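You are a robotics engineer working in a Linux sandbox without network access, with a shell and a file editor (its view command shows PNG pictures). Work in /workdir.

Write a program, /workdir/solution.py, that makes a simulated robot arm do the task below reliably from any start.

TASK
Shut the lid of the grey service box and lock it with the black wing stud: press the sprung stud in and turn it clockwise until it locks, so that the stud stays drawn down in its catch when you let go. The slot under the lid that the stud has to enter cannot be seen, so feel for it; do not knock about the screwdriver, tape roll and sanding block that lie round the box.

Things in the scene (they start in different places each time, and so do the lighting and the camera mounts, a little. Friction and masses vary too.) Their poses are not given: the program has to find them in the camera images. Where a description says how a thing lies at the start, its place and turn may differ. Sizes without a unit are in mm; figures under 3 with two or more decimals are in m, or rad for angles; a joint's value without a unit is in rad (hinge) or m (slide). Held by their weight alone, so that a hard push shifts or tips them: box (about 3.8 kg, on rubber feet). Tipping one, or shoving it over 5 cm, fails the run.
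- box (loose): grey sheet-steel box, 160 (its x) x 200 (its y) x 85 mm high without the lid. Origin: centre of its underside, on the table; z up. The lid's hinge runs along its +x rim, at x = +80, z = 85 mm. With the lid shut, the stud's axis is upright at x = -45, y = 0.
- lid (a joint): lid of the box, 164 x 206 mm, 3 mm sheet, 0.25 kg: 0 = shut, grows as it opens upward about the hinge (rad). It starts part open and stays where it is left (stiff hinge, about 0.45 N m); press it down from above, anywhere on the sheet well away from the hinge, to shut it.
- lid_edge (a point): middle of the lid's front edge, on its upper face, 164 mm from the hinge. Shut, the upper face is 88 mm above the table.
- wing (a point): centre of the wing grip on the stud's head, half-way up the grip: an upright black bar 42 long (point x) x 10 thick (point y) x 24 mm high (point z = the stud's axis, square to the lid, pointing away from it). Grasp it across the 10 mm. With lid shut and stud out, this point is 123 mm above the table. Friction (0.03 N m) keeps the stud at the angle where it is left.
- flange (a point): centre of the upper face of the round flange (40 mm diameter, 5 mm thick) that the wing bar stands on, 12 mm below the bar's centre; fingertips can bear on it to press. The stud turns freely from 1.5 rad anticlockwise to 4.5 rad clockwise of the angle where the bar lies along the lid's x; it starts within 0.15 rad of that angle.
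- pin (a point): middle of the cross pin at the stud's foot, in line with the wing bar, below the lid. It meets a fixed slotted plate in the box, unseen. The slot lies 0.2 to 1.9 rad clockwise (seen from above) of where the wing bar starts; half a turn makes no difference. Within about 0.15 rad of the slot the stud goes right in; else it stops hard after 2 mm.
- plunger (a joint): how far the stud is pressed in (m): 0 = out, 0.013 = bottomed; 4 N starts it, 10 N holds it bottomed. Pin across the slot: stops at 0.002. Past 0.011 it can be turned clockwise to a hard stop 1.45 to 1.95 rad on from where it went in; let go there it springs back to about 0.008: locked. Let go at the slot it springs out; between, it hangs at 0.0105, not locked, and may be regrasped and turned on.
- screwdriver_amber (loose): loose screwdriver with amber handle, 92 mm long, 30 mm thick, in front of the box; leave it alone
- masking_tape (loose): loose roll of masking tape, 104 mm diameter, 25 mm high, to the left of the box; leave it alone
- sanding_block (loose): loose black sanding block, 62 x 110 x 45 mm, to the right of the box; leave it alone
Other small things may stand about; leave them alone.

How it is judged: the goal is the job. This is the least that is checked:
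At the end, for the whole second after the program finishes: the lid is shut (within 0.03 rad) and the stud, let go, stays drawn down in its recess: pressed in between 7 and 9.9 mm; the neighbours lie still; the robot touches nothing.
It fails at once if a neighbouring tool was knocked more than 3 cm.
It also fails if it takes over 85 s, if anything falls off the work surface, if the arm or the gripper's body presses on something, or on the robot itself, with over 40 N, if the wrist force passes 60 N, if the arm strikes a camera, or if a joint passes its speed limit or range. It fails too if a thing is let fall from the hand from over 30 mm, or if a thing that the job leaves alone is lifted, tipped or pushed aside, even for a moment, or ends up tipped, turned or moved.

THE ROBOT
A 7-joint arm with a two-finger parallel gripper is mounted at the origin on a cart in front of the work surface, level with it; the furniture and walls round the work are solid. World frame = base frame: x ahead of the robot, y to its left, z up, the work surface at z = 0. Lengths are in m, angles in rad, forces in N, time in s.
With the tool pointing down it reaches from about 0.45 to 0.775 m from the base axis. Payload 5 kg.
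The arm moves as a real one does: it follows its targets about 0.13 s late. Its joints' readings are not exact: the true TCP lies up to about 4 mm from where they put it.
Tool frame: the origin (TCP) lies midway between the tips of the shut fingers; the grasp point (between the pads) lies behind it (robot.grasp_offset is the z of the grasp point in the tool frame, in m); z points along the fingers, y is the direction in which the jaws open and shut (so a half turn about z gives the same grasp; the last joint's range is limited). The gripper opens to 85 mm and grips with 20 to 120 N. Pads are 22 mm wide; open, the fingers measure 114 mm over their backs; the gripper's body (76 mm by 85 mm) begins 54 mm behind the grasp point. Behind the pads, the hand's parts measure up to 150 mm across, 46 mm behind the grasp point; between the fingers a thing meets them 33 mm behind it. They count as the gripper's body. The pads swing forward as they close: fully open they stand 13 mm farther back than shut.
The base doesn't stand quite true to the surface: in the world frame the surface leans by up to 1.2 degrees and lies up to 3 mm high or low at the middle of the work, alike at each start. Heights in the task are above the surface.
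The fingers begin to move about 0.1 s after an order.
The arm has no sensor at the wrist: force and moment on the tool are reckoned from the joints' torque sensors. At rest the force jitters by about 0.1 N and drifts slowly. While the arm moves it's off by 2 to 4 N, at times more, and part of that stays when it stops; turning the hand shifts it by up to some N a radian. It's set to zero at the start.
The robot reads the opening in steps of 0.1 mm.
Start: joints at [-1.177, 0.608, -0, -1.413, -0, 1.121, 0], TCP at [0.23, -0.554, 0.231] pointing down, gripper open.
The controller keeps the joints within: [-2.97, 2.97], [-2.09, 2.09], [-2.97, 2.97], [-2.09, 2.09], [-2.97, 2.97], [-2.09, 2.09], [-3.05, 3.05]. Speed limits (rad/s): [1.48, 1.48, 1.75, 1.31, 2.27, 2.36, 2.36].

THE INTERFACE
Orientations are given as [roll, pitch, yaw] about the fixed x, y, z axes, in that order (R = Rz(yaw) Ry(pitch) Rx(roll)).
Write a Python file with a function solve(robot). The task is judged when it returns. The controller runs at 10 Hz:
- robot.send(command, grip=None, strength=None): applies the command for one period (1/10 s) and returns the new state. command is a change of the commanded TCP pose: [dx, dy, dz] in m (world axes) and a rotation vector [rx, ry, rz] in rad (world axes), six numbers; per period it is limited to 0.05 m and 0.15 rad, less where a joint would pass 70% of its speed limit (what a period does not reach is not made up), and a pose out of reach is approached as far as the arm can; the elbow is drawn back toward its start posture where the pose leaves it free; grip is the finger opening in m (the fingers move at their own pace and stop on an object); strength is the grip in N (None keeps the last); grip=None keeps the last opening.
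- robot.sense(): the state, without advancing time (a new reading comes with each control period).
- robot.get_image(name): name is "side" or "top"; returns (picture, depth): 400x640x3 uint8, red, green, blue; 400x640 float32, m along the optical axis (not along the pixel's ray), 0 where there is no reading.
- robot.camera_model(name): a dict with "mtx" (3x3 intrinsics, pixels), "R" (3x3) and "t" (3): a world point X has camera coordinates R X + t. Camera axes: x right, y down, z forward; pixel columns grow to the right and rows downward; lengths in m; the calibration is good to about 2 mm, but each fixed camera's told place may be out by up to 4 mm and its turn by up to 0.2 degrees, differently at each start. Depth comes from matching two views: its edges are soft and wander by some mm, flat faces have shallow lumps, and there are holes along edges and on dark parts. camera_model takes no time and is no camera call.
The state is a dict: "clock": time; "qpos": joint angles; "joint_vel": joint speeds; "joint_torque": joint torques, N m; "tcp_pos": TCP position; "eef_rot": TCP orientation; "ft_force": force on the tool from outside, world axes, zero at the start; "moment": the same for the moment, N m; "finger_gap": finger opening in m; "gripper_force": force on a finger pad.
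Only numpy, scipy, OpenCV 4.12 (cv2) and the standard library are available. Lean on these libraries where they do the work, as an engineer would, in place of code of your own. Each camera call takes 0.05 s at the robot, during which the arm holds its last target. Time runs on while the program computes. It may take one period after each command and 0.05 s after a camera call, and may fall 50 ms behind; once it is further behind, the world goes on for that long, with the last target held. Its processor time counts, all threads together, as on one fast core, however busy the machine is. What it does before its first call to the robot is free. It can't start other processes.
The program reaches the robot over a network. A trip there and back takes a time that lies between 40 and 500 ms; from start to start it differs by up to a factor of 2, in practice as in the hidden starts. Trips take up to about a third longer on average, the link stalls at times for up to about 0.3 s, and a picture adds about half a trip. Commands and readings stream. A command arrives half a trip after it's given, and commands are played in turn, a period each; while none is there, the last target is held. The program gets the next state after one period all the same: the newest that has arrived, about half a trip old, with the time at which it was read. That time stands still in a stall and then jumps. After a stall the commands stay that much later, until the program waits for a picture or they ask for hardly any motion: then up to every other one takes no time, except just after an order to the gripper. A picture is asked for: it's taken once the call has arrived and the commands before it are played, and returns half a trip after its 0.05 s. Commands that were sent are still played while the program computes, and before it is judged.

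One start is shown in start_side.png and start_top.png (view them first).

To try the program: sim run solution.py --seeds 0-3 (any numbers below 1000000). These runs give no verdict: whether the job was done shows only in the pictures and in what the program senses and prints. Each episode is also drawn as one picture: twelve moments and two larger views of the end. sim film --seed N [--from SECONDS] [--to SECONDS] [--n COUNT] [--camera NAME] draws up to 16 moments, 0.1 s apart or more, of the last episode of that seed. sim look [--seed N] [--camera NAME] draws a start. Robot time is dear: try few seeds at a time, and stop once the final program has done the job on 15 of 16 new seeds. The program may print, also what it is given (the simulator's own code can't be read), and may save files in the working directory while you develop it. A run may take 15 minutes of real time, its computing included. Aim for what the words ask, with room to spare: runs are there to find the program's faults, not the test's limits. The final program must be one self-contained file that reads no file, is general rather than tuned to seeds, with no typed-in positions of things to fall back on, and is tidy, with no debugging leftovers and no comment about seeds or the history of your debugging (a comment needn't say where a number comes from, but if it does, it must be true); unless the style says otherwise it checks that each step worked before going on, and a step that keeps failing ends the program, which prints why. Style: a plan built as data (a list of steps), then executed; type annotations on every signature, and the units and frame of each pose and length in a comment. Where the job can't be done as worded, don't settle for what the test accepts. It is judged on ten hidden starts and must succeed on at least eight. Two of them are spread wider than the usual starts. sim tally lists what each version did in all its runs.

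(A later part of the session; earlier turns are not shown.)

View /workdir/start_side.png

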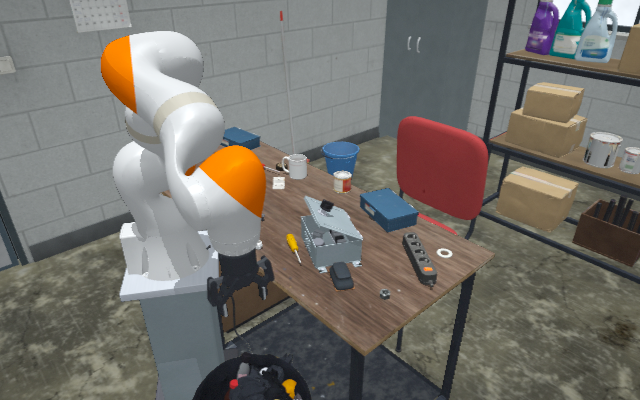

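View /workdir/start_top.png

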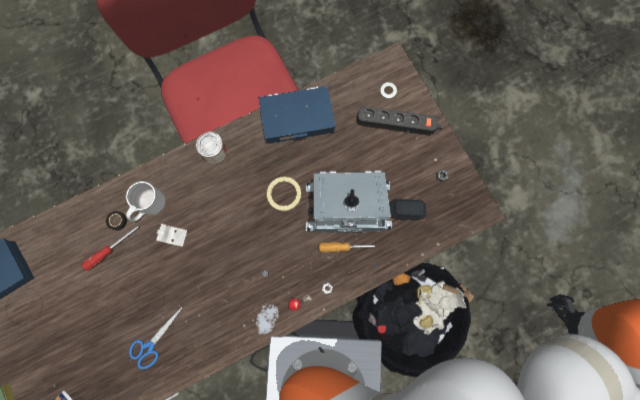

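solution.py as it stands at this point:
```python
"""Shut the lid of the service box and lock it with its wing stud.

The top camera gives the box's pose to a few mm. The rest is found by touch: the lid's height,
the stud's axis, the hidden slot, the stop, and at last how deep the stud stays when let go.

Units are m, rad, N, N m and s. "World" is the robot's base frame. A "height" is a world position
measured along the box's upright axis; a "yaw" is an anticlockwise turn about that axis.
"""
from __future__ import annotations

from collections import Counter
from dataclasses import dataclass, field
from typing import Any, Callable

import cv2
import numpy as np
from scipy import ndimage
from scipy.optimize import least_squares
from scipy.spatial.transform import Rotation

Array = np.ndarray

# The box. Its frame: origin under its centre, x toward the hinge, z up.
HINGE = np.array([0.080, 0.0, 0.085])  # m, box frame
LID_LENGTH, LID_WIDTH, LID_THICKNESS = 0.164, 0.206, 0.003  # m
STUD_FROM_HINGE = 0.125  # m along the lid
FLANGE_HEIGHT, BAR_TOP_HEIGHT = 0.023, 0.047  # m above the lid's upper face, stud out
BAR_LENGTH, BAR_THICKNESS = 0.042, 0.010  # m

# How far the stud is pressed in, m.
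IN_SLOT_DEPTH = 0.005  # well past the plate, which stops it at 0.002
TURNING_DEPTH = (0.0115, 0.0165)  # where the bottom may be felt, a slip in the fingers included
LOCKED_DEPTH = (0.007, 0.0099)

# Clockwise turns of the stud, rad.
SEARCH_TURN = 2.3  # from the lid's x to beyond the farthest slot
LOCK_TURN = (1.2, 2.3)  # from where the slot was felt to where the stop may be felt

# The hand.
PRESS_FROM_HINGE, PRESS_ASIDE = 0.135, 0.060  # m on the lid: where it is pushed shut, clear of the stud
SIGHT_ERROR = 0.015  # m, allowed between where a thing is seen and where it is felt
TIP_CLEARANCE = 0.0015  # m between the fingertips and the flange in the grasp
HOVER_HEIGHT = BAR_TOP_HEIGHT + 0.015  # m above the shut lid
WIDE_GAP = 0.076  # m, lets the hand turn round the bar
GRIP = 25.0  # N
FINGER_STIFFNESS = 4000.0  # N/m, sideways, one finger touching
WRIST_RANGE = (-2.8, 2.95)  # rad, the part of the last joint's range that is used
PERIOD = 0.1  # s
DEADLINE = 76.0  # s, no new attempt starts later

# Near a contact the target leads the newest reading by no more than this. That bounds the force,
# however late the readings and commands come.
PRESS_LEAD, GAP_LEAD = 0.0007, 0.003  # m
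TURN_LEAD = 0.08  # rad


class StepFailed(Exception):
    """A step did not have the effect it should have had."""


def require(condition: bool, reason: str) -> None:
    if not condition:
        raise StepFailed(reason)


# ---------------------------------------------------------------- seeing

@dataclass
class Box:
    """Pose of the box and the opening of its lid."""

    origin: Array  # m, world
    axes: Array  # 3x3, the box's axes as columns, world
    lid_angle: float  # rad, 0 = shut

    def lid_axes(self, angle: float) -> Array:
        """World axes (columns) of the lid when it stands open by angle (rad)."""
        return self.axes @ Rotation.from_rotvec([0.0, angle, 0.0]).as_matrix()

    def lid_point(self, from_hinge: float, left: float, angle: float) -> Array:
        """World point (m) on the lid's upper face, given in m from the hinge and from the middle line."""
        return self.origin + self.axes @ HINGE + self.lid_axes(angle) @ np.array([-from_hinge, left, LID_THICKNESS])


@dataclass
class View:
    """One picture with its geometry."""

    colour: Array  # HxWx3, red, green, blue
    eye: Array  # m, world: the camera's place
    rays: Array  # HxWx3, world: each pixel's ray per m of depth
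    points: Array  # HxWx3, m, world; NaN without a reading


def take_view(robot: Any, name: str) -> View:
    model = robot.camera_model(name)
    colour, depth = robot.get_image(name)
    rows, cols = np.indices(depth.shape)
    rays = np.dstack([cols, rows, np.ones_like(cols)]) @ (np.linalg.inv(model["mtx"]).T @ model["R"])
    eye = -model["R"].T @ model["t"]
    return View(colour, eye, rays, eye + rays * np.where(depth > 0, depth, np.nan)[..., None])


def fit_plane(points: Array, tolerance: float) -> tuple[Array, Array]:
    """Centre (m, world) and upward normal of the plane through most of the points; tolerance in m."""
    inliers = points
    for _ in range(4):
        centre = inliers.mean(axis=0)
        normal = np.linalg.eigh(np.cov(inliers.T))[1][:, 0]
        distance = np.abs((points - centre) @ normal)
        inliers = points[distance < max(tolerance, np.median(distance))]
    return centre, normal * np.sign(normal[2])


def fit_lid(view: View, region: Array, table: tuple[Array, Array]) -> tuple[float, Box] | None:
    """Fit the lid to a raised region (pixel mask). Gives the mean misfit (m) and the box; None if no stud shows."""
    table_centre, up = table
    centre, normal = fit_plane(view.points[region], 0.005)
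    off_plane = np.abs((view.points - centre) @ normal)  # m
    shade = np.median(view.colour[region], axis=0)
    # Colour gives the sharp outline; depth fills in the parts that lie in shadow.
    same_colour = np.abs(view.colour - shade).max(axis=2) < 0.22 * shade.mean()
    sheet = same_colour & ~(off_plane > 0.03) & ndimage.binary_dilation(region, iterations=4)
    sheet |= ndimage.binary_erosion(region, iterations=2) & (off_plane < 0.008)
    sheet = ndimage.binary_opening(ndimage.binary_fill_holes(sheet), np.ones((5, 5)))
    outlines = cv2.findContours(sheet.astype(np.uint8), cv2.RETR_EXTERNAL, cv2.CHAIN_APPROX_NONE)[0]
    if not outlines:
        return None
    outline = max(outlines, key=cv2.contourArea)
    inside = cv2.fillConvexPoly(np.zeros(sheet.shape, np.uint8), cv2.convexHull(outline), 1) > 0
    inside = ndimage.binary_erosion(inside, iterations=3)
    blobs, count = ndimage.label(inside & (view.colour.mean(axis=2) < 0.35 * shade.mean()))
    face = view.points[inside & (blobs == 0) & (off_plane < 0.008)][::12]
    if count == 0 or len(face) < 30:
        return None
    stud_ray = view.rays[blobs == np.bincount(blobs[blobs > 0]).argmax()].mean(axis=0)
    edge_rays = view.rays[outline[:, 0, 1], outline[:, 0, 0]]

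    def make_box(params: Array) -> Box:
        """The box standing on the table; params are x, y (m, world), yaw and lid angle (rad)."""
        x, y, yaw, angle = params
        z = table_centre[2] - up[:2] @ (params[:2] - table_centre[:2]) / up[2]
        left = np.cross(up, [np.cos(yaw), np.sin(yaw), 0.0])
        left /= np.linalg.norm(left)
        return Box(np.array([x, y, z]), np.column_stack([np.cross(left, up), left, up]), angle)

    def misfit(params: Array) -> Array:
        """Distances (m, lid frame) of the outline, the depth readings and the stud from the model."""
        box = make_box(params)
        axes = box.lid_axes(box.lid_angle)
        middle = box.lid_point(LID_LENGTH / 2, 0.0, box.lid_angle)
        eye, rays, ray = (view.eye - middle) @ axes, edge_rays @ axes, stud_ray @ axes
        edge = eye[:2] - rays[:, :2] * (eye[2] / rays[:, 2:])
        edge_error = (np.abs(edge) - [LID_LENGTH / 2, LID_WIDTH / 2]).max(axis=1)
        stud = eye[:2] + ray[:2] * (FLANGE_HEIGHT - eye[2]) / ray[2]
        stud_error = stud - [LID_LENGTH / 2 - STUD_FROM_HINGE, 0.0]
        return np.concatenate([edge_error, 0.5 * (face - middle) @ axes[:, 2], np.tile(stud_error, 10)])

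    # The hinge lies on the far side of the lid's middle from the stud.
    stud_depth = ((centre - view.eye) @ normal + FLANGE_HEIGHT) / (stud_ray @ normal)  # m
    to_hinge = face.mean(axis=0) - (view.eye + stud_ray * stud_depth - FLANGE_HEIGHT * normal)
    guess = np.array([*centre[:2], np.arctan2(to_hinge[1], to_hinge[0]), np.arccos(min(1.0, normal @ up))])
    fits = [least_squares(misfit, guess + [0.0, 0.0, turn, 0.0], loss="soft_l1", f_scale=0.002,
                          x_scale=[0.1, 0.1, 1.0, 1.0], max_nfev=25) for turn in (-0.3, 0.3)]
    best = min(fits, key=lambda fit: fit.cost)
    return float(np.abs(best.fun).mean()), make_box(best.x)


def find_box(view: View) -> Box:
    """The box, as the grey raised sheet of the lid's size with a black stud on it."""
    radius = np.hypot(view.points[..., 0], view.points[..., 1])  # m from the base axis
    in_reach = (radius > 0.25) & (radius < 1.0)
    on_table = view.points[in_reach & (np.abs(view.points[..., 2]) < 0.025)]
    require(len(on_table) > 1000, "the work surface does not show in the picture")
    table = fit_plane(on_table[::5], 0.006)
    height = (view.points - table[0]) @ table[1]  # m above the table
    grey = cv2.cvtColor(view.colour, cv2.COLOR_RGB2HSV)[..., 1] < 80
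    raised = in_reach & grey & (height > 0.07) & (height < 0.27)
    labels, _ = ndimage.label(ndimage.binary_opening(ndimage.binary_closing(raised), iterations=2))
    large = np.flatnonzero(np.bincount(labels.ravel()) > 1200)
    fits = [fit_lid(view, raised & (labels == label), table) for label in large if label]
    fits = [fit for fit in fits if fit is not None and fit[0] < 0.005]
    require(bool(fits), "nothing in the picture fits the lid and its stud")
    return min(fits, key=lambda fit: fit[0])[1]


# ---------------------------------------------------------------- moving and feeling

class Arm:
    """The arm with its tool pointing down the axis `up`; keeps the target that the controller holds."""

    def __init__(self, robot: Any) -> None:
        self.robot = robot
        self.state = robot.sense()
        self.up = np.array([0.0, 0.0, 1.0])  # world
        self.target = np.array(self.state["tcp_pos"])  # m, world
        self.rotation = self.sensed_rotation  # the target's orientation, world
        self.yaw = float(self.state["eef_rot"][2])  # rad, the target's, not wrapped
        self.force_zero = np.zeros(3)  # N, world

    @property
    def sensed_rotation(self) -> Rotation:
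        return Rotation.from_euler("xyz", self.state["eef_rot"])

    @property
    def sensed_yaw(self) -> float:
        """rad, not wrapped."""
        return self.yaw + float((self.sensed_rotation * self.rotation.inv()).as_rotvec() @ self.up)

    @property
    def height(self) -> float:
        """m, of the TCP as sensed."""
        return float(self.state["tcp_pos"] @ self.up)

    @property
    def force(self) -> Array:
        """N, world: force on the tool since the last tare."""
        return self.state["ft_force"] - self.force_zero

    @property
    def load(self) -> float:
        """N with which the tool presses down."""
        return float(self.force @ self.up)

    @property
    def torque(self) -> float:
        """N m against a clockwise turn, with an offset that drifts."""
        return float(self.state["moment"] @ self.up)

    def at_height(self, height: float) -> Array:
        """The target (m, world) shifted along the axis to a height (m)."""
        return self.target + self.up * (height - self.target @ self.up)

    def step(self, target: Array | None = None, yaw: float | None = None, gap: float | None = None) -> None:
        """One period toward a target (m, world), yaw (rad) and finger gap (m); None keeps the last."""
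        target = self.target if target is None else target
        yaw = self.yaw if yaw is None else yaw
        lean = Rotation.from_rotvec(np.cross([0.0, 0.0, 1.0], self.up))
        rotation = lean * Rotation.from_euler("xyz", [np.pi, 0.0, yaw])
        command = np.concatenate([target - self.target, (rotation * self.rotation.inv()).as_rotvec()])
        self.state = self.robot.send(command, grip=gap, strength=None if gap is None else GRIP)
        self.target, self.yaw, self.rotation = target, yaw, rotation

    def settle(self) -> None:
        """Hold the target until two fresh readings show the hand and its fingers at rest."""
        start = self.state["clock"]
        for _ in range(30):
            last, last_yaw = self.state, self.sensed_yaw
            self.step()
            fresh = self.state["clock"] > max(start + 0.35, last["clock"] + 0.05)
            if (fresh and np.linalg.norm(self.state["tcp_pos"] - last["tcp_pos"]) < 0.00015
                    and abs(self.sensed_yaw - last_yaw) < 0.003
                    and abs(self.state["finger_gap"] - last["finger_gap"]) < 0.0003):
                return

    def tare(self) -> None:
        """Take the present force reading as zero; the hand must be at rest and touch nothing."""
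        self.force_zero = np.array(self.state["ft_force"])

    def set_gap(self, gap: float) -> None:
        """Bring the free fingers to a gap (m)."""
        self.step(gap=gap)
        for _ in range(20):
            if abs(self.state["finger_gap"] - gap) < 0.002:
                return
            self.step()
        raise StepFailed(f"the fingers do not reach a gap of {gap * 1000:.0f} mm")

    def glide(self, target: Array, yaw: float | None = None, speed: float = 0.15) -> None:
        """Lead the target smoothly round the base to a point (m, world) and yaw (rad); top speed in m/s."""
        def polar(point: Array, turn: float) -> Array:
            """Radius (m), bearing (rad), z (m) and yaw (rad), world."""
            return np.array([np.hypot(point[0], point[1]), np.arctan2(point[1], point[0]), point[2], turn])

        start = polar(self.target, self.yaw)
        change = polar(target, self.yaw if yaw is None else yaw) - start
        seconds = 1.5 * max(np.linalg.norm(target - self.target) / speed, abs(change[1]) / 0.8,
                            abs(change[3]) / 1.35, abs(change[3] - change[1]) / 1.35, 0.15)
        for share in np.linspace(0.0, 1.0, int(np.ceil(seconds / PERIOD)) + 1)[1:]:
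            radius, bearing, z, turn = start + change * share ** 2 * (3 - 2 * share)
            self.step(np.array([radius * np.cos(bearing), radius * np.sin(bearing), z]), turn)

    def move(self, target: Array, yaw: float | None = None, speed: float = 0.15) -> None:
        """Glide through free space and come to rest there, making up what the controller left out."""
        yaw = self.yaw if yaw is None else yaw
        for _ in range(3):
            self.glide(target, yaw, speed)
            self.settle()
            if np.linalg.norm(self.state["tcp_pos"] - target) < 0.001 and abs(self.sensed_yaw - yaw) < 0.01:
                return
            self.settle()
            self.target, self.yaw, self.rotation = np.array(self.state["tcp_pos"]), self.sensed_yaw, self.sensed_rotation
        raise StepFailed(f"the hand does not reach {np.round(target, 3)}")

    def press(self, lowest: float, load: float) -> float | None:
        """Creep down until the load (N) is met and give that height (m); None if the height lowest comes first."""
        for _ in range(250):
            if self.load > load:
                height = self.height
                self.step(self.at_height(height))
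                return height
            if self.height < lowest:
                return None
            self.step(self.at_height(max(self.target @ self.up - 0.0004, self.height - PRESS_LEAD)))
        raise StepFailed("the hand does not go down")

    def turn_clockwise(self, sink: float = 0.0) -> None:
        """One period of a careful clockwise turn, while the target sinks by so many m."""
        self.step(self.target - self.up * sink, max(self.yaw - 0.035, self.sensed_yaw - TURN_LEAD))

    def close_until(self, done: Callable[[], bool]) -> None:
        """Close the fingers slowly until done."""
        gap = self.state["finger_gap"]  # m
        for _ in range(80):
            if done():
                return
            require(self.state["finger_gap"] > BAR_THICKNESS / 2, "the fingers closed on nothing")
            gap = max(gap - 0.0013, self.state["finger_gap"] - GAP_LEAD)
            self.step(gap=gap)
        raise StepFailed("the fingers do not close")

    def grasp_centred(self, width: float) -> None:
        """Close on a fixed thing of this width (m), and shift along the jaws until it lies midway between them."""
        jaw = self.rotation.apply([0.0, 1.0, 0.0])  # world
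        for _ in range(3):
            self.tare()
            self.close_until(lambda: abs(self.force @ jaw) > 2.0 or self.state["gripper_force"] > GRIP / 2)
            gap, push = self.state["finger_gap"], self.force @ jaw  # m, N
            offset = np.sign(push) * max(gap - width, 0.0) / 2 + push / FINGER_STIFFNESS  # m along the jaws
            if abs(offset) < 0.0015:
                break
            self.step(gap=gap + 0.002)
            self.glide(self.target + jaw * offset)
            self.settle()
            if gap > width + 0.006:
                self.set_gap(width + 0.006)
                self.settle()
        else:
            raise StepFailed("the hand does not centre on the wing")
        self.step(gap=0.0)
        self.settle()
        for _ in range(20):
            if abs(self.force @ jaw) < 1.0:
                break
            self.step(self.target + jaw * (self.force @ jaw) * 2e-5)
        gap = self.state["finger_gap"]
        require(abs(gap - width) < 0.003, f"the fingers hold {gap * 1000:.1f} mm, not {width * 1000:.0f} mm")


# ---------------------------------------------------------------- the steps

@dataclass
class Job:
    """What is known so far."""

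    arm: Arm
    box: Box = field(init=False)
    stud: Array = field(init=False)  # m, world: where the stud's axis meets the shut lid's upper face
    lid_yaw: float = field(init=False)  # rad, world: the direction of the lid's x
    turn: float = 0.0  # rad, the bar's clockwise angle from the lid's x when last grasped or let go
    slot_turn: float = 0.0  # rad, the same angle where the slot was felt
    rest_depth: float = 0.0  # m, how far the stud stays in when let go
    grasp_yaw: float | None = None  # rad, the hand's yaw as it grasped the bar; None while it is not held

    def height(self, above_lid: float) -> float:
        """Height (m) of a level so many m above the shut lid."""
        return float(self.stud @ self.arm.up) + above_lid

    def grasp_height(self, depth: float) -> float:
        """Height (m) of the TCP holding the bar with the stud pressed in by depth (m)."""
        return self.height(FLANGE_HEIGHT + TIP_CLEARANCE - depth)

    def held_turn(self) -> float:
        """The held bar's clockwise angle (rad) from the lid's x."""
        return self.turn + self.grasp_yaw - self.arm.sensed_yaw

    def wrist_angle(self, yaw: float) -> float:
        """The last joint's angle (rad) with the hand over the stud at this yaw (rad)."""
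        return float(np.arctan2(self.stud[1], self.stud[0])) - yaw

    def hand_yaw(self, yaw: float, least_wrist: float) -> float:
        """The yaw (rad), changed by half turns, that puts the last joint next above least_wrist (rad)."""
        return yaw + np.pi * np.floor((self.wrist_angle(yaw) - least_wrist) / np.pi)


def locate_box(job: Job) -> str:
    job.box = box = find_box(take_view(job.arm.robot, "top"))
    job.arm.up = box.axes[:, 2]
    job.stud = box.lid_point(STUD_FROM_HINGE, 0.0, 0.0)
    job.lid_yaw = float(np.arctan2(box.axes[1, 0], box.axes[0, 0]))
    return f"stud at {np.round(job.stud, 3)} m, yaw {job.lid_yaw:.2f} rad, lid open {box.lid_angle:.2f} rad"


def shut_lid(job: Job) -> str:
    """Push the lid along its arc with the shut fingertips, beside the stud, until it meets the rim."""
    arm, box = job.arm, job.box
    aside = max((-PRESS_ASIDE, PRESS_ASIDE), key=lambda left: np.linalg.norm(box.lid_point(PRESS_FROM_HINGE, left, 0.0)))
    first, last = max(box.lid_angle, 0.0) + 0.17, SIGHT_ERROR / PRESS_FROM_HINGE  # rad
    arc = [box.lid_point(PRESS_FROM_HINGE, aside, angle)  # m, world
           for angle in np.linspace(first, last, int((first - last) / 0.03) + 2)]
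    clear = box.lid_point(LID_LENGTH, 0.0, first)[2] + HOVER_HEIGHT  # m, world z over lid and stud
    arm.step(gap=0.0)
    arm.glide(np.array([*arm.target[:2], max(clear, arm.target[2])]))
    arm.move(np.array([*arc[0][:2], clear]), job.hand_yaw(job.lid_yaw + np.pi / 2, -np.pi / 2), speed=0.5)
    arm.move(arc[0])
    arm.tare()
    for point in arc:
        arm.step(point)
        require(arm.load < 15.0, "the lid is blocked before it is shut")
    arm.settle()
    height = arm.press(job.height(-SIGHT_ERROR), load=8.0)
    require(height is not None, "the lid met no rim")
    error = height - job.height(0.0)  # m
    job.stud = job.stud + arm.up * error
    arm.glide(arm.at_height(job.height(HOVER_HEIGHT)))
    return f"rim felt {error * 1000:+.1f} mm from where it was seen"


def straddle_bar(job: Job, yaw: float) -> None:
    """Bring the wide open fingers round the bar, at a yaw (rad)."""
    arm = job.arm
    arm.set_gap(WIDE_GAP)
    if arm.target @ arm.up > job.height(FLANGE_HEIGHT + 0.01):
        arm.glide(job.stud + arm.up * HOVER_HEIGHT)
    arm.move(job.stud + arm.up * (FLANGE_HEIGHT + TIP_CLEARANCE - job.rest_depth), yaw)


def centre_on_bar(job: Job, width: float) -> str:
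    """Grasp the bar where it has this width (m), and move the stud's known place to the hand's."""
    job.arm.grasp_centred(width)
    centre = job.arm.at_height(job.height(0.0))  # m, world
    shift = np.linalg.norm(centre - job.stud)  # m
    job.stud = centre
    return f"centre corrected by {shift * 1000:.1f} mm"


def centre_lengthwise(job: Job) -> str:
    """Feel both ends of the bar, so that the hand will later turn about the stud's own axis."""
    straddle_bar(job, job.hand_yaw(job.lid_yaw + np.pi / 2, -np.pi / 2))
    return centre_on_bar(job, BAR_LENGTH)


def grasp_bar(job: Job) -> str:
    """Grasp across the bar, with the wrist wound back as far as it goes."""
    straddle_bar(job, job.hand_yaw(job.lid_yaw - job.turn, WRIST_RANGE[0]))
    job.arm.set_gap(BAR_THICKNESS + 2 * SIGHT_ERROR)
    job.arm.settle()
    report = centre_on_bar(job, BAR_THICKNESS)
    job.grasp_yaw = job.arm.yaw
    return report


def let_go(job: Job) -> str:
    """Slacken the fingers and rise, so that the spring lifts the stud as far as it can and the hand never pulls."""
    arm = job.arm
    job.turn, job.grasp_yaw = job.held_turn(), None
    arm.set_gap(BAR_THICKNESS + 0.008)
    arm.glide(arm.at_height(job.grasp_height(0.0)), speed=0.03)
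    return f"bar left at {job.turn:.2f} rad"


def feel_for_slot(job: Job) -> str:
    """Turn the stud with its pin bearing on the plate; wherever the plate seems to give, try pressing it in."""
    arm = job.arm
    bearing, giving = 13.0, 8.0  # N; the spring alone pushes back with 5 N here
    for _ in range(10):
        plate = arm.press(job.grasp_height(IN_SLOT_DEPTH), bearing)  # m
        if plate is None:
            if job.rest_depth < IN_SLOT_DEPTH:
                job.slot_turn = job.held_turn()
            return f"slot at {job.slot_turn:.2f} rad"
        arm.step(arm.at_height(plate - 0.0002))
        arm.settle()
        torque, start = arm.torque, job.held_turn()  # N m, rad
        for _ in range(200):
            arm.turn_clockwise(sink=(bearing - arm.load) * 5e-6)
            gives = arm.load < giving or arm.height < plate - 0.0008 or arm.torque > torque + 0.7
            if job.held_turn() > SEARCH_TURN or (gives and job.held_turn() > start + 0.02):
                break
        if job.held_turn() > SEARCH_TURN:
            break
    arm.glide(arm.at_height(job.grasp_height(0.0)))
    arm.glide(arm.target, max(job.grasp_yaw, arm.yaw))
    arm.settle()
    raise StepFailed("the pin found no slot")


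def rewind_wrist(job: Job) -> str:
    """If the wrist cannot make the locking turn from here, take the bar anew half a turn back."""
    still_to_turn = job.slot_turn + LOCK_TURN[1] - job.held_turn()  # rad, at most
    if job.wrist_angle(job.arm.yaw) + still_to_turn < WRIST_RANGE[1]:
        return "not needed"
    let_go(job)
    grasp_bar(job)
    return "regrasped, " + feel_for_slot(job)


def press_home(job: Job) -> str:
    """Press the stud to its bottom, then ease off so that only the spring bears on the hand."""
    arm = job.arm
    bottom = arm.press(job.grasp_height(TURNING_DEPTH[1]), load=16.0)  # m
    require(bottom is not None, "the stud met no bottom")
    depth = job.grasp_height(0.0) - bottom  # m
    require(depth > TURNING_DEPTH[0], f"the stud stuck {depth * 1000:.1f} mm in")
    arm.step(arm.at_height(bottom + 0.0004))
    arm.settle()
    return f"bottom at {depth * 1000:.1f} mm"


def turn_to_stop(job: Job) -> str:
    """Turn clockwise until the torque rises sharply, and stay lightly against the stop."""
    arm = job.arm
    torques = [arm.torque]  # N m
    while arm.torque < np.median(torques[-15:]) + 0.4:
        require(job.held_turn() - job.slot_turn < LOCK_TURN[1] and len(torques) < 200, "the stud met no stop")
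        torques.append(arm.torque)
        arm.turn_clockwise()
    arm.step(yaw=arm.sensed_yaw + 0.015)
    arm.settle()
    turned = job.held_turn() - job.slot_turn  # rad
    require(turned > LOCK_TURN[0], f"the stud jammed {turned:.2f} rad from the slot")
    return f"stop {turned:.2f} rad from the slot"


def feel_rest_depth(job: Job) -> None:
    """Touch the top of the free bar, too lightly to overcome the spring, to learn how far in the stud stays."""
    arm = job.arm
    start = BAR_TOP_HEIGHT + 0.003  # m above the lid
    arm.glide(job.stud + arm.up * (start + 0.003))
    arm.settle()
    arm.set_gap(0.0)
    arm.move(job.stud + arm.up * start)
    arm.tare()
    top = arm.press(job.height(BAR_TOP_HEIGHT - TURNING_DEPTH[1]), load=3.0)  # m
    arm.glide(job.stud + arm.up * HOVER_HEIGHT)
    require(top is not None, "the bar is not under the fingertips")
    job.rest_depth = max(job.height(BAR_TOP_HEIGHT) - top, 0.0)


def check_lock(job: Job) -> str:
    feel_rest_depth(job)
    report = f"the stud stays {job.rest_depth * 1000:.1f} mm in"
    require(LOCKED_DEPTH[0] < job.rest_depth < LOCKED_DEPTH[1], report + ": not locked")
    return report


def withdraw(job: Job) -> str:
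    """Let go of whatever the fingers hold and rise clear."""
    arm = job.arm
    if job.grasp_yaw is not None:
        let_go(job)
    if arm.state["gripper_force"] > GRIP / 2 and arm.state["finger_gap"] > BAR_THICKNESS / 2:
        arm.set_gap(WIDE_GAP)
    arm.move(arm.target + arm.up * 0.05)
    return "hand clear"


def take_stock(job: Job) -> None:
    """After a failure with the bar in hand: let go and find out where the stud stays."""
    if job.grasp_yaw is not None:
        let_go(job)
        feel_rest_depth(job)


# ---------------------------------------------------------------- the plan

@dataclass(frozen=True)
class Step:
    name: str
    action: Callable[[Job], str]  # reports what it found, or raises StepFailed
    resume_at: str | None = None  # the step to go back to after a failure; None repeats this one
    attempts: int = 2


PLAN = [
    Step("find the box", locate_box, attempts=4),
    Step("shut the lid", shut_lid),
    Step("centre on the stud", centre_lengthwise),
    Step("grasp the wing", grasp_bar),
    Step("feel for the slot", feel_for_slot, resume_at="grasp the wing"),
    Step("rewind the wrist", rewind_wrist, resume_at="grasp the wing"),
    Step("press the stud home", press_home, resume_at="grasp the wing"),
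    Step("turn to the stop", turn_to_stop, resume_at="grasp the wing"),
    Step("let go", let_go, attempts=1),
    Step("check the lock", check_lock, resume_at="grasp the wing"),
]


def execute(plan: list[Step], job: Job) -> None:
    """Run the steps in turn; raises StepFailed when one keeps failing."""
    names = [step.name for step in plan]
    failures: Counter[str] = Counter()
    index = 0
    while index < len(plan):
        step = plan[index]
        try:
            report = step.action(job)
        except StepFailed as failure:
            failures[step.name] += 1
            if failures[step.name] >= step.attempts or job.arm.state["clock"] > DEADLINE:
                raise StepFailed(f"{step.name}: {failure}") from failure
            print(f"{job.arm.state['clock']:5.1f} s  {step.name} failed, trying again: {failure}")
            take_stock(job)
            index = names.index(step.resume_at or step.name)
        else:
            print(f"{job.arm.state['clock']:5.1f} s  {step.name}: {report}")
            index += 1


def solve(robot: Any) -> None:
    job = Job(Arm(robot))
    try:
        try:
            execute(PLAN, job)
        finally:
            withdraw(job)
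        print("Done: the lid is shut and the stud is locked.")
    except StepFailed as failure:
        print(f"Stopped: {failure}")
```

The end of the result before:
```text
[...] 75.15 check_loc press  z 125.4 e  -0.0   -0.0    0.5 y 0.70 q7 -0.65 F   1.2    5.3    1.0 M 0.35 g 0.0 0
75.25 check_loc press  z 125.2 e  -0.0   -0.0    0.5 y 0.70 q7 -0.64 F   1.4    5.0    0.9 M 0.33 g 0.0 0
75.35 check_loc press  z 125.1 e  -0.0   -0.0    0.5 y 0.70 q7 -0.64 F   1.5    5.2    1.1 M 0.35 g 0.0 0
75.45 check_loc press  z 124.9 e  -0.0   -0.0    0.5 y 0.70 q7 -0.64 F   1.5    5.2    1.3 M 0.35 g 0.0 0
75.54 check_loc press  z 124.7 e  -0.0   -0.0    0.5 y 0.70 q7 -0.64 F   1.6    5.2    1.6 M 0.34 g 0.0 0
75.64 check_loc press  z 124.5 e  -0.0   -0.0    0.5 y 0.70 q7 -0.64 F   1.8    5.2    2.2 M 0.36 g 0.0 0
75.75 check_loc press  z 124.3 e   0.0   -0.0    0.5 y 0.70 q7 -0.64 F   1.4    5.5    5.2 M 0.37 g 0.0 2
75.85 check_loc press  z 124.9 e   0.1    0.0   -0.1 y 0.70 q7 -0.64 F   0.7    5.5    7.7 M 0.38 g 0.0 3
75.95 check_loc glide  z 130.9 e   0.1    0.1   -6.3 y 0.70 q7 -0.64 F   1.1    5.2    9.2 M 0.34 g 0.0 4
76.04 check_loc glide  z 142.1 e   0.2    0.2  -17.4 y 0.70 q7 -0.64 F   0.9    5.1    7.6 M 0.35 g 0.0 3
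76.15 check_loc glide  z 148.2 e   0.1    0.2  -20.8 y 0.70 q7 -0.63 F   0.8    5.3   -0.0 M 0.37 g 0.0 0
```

```bash
cd /workdir; cat > ed.py <<'E'
import re
s=open('solution.py').read()
def rep(a,b):
    global s
    assert s.count(a)==1,(s.count(a),a); s=s.replace(a,b)
def between(a,b,new):
    global s
    i=s.index(a); j=s.index(b,i); s=s[:i]+new+s[j:]
rep('''PRESS_LEAD, GAP_LEAD = 0.0007, 0.003  # m
TURN_LEAD = 0.08  # rad''','''PRESS_LEAD, GAP_LEAD = 0.0009, 0.0045  # m
TURN_LEAD, FREE_TURN_LEAD = 0.11, 0.22  # rad, feeling the way and where nothing is expected''')
rep('FINGER_STIFFNESS = 4000.0','FINGER_STIFFNESS = 6000.0')
rep('''WIDE_GAP = 0.076  # m, lets the hand turn round the bar
''','''WIDE_GAP = 0.076  # m, lets the hand turn round the bar
SLACK_GAP = 0.016  # m, frees the bar while the fingertips still cover the flange
''')
rep('''SIGHT_ERROR = 0.015  # m, allowed between where a thing is seen and where it is felt
''','''SIGHT_ERROR = 0.015  # m, allowed between where a thing is seen and where it is felt
TABLE_HEIGHT_LIMIT = 0.004  # m from world z = 0 under the box; more than this is the camera's error
RIM_MARGIN = 0.011  # m above the shut lid, from where the hand creeps
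''')
rep('''        z = table_centre[2] - up[:2] @ (params[:2] - table_centre[:2]) / up[2]
''','''        z = table_centre[2] - up[:2] @ (params[:2] - table_centre[:2]) / up[2]
''')
rep('''    job.arm.up = box.axes[:, 2]
''','''    box.origin[2] = np.clip(box.origin[2], -TABLE_HEIGHT_LIMIT, TABLE_HEIGHT_LIMIT)
    job.arm.up = box.axes[:, 2]
''')
rep("SIGHT_ERROR / PRESS_FROM_HINGE  # rad","RIM_MARGIN / PRESS_FROM_HINGE  # rad")
between("        seconds = 1.5 * max(","            self.step(np.array([radius",'''        seconds = max(np.linalg.norm(target - self.target) / speed, abs(change[1]) / 0.7,
                      abs(change[3]) / 1.35, abs(change[3] - change[1]) / 1.35, PERIOD)
        cruise = int(np.ceil(seconds / PERIOD))
        rates = np.convolve(np.ones(cruise), np.ones(min(cruise, 5)))
        for share in np.cumsum(rates) / rates.sum():
            radius, bearing, z, turn = start + change * share
''')
between("    def turn_clockwise(","    def close_until",'''    def turn_clockwise(self, lead: float, sink: float = 0.0) -> None:
        """One period of a clockwise turn at most lead (rad) ahead of the hand, the target sinking by so many m."""
        self.step(self.target - self.up * sink, max(self.yaw - 0.4 * lead, self.sensed_yaw - lead))

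''')
rep("gap - 0.0013,","gap - 0.0018,")
rep("self.height - PRESS_LEAD)))","self.height - PRESS_LEAD)))")
rep('''            if gap > width + 0.006:
                self.set_gap(width + 0.006)
                self.settle()
''','')
rep("< 1.0:\n                break\n            self.step(self.target + jaw * (self.force @ jaw) * 2e-5)","< 1.5:\n                break\n            self.step(self.target + jaw * (self.force @ jaw) * 2.5e-5)")
rep('''    arm.glide(arm.at_height(job.height(HOVER_HEIGHT)))
    return f"rim''','''    arm.glide(arm.at_height(job.height(HOVER_HEIGHT)))
    return f"rim''')
between("def grasp_bar(","def feel_for_slot",'''def grasp_bar(job: Job, doubt: float = SIGHT_ERROR) -> str:
    """Grasp across the bar, whose place is known to within doubt (m), with the wrist wound back as far as it goes."""
    straddle_bar(job, job.hand_yaw(job.lid_yaw - job.turn, WRIST_RANGE[0]))
    job.arm.set_gap(BAR_THICKNESS + 2 * doubt)
    report = centre_on_bar(job, BAR_THICKNESS)
    job.grasp_yaw = job.arm.yaw
    return report


def let_go(job: Job) -> None:
    """Slacken the fingers and rise slowly. The sprung flange follows the fingertips as far as it can,
    so the height at which its push ends tells how far in the stud stays."""
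    arm = job.arm
    job.turn, job.grasp_yaw = job.held_turn(), None
    arm.set_gap(SLACK_GAP)
    arm.step()
    heights, loads = [arm.height] * 2, [arm.load] * 2  # m, N
    for level in np.arange(arm.target @ arm.up, job.grasp_height(-0.001), 0.00035):
        arm.step(arm.at_height(level))
        heights.append(arm.height)
        loads.append(arm.load)
    drops = np.subtract(loads[:-2], loads[2:])  # N over two periods
    at = int(drops.argmax())
    parted = (heights[at] + heights[at + 2]) / 2 if drops[at] > 2.0 else heights[0]  # m
    job.rest_depth = max(job.height(FLANGE_HEIGHT) - parted, 0.0)


''')
rep("arm.turn_clockwise(sink=","arm.turn_clockwise(TURN_LEAD, sink=")
rep("    grasp_bar(job)\n    return \"regrasped, \"","    grasp_bar(job, doubt=0.004)\n    return \"regrasped, \"")
rep('''np.median(torques[-15:]) + 0.4:
        require(job.held_turn() - job.slot_turn < LOCK_TURN[1] and len(torques) < 200, "the stud met no stop")
        torques.append(arm.torque)
        arm.turn_clockwise()
    arm.step(yaw=arm.sensed_yaw + 0.015)
''','''np.median(torques[-10:]) + 0.45:
        turned = job.held_turn() - job.slot_turn  # rad
        require(turned < LOCK_TURN[1] and len(torques) < 200, "the stud met no stop")
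        torques.append(arm.torque)
        arm.turn_clockwise(FREE_TURN_LEAD if turned < LOCK_TURN[0] else TURN_LEAD)
    arm.step(yaw=arm.sensed_yaw)
''')
rep('''    turned = job.held_turn() - job.slot_turn  # rad
    require(turned >''','''    turned = job.held_turn() - job.slot_turn
    require(turned >''')
between("def feel_rest_depth(","    report = f\"the stud stays",'''def release_locked(job: Job) -> str:
    let_go(job)
''')
between("def take_stock(","# ---------------------------------------------------------------- the plan","")
rep("            take_stock(job)\n","            if job.grasp_yaw is not None:\n                let_go(job)\n")
rep('''    Step("let go", let_go, attempts=1),
    Step("check the lock", check_lock,''','''    Step("let go and check the lock", release_locked,''')
open('solution.py','w').write(s)
E
python3 ed.py; cat solution.py wrap.py > dev.py; sim run dev.py --seeds 0-3
```

```text
seed 0: ran (65.02 s, 0.5 s of it while the program computed)
  peaks (forces smoothed over 0.04 s; joint_speed as a share of its limit): {'wrist_N': 23.49, 'joint_speed': 0.51}
  printed:
      0.0 s  find the box: stud at [ 0.523 -0.089  0.089] m, yaw -0.03 rad, lid open 0.51 rad
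     14.2 s  shut the lid: rim felt -3.8 mm from where it was seen
     21.0 s  centre on the stud: centre corrected by 4.0 mm
     29.2 s  grasp the wing: centre corrected by 1.0 mm
     37.6 s  feel for the slot: slot at 1.21 rad
     48.4 s  rewind the wrist: regrasped, slot at 1.21 rad
     53.6 s  press the stud home: bottom at 13.5 mm
     57.9 s  turn to the stop: stop 1.93 rad from the slot
     62.4 s  let go and check the lock: the stud stays 8.0 mm in
    Done: the lid is shut and the stud is locked.
    log 33677
seed 1: ran (47.0 s, 0.42 s of it while the program computed)
  peaks (forces smoothed over 0.04 s; joint_speed as a share of its limit): {'wrist_N': 27.62, 'joint_speed': 0.47}
  printed:
      0.0 s  find the box: stud at [0.441 0.058 0.083] m, yaw 0.75 rad, lid open 0.26 rad
     10.8 s  shut the lid: rim felt +2.7 mm from where it was seen
     17.2 s  centre on the stud: centre corrected by 1.8 mm
     24.1 s  grasp the wing: centre corrected by 6.7 mm
     31.1 s  feel for the slot: slot at 1.27 rad
     31.1 s  rewind the wrist: not needed
     35.3 s  press the stud home: bottom at 13.5 mm
     39.9 s  turn to the stop: stop 2.03 rad from the slot
     44.4 s  let go and check the lock: the stud stays 8.3 mm in
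    Done: the lid is shut and the stud is locked.
    log 21816
seed 2: ran (64.14 s, 1.43 s of it while the program computed)
  peaks (forces smoothed over 0.04 s; joint_speed as a share of its limit): {'wrist_N': 26.42, 'joint_speed': 0.5}
  printed:
      0.0 s  find the box: stud at [0.472 0.042 0.085] m, yaw 0.09 rad, lid open 0.54 rad
     14.0 s  shut the lid: rim felt +0.7 mm from where it was seen
     19.7 s  centre on the stud: centre corrected by 0.0 mm
     27.2 s  grasp the wing: centre corrected by 0.5 mm
     36.1 s  feel for the slot: slot at 1.10 rad
     48.3 s  rewind the wrist: regrasped, slot at 1.10 rad
     52.9 s  press the stud home: bottom at 13.5 mm
     57.1 s  turn to the stop: stop 1.88 rad from the slot
     61.5 s  let go and check the lock: the stud stays 8.0 mm in
    Done: the lid is shut and the stud is locked.
    log 35515
seed 3: ran (51.15 s, 0.27 s of it while the program computed)
  peaks (forces smoothed over 0.04 s; joint_speed as a share of its limit): {'wrist_N': 24.16, 'joint_speed': 0.49}
  printed:
      0.0 s  find the box: stud at [ 0.562 -0.114  0.089] m, yaw -0.15 rad, lid open 0.31 rad
     13.0 s  shut the lid: rim felt -2.8 mm from where it was seen
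     19.8 s  centre on the stud: centre corrected by 4.4 mm
     27.1 s  grasp the wing: centre corrected by 2.4 mm
     33.8 s  feel for the slot: slot at 0.69 rad
     33.8 s  rewind the wrist: not needed
     39.1 s  press the stud home: bottom at 13.4 mm
     44.1 s  turn to the stop: stop 1.86 rad from the slot
     48.5 s  let go and check the lock: the stud stays 7.8 mm in
    Done: the lid is shut and the stud is locked.
    log 28237
seed 0 drawn, picture: /workdir/pics/film_13_0.png
seed 1 drawn, picture: /workdir/pics/film_13_1.png
seed 2 drawn, picture: /workdir/pics/film_13_2.png
seed 3 drawn, picture: /workdir/pics/film_13_3.png
4 run
```

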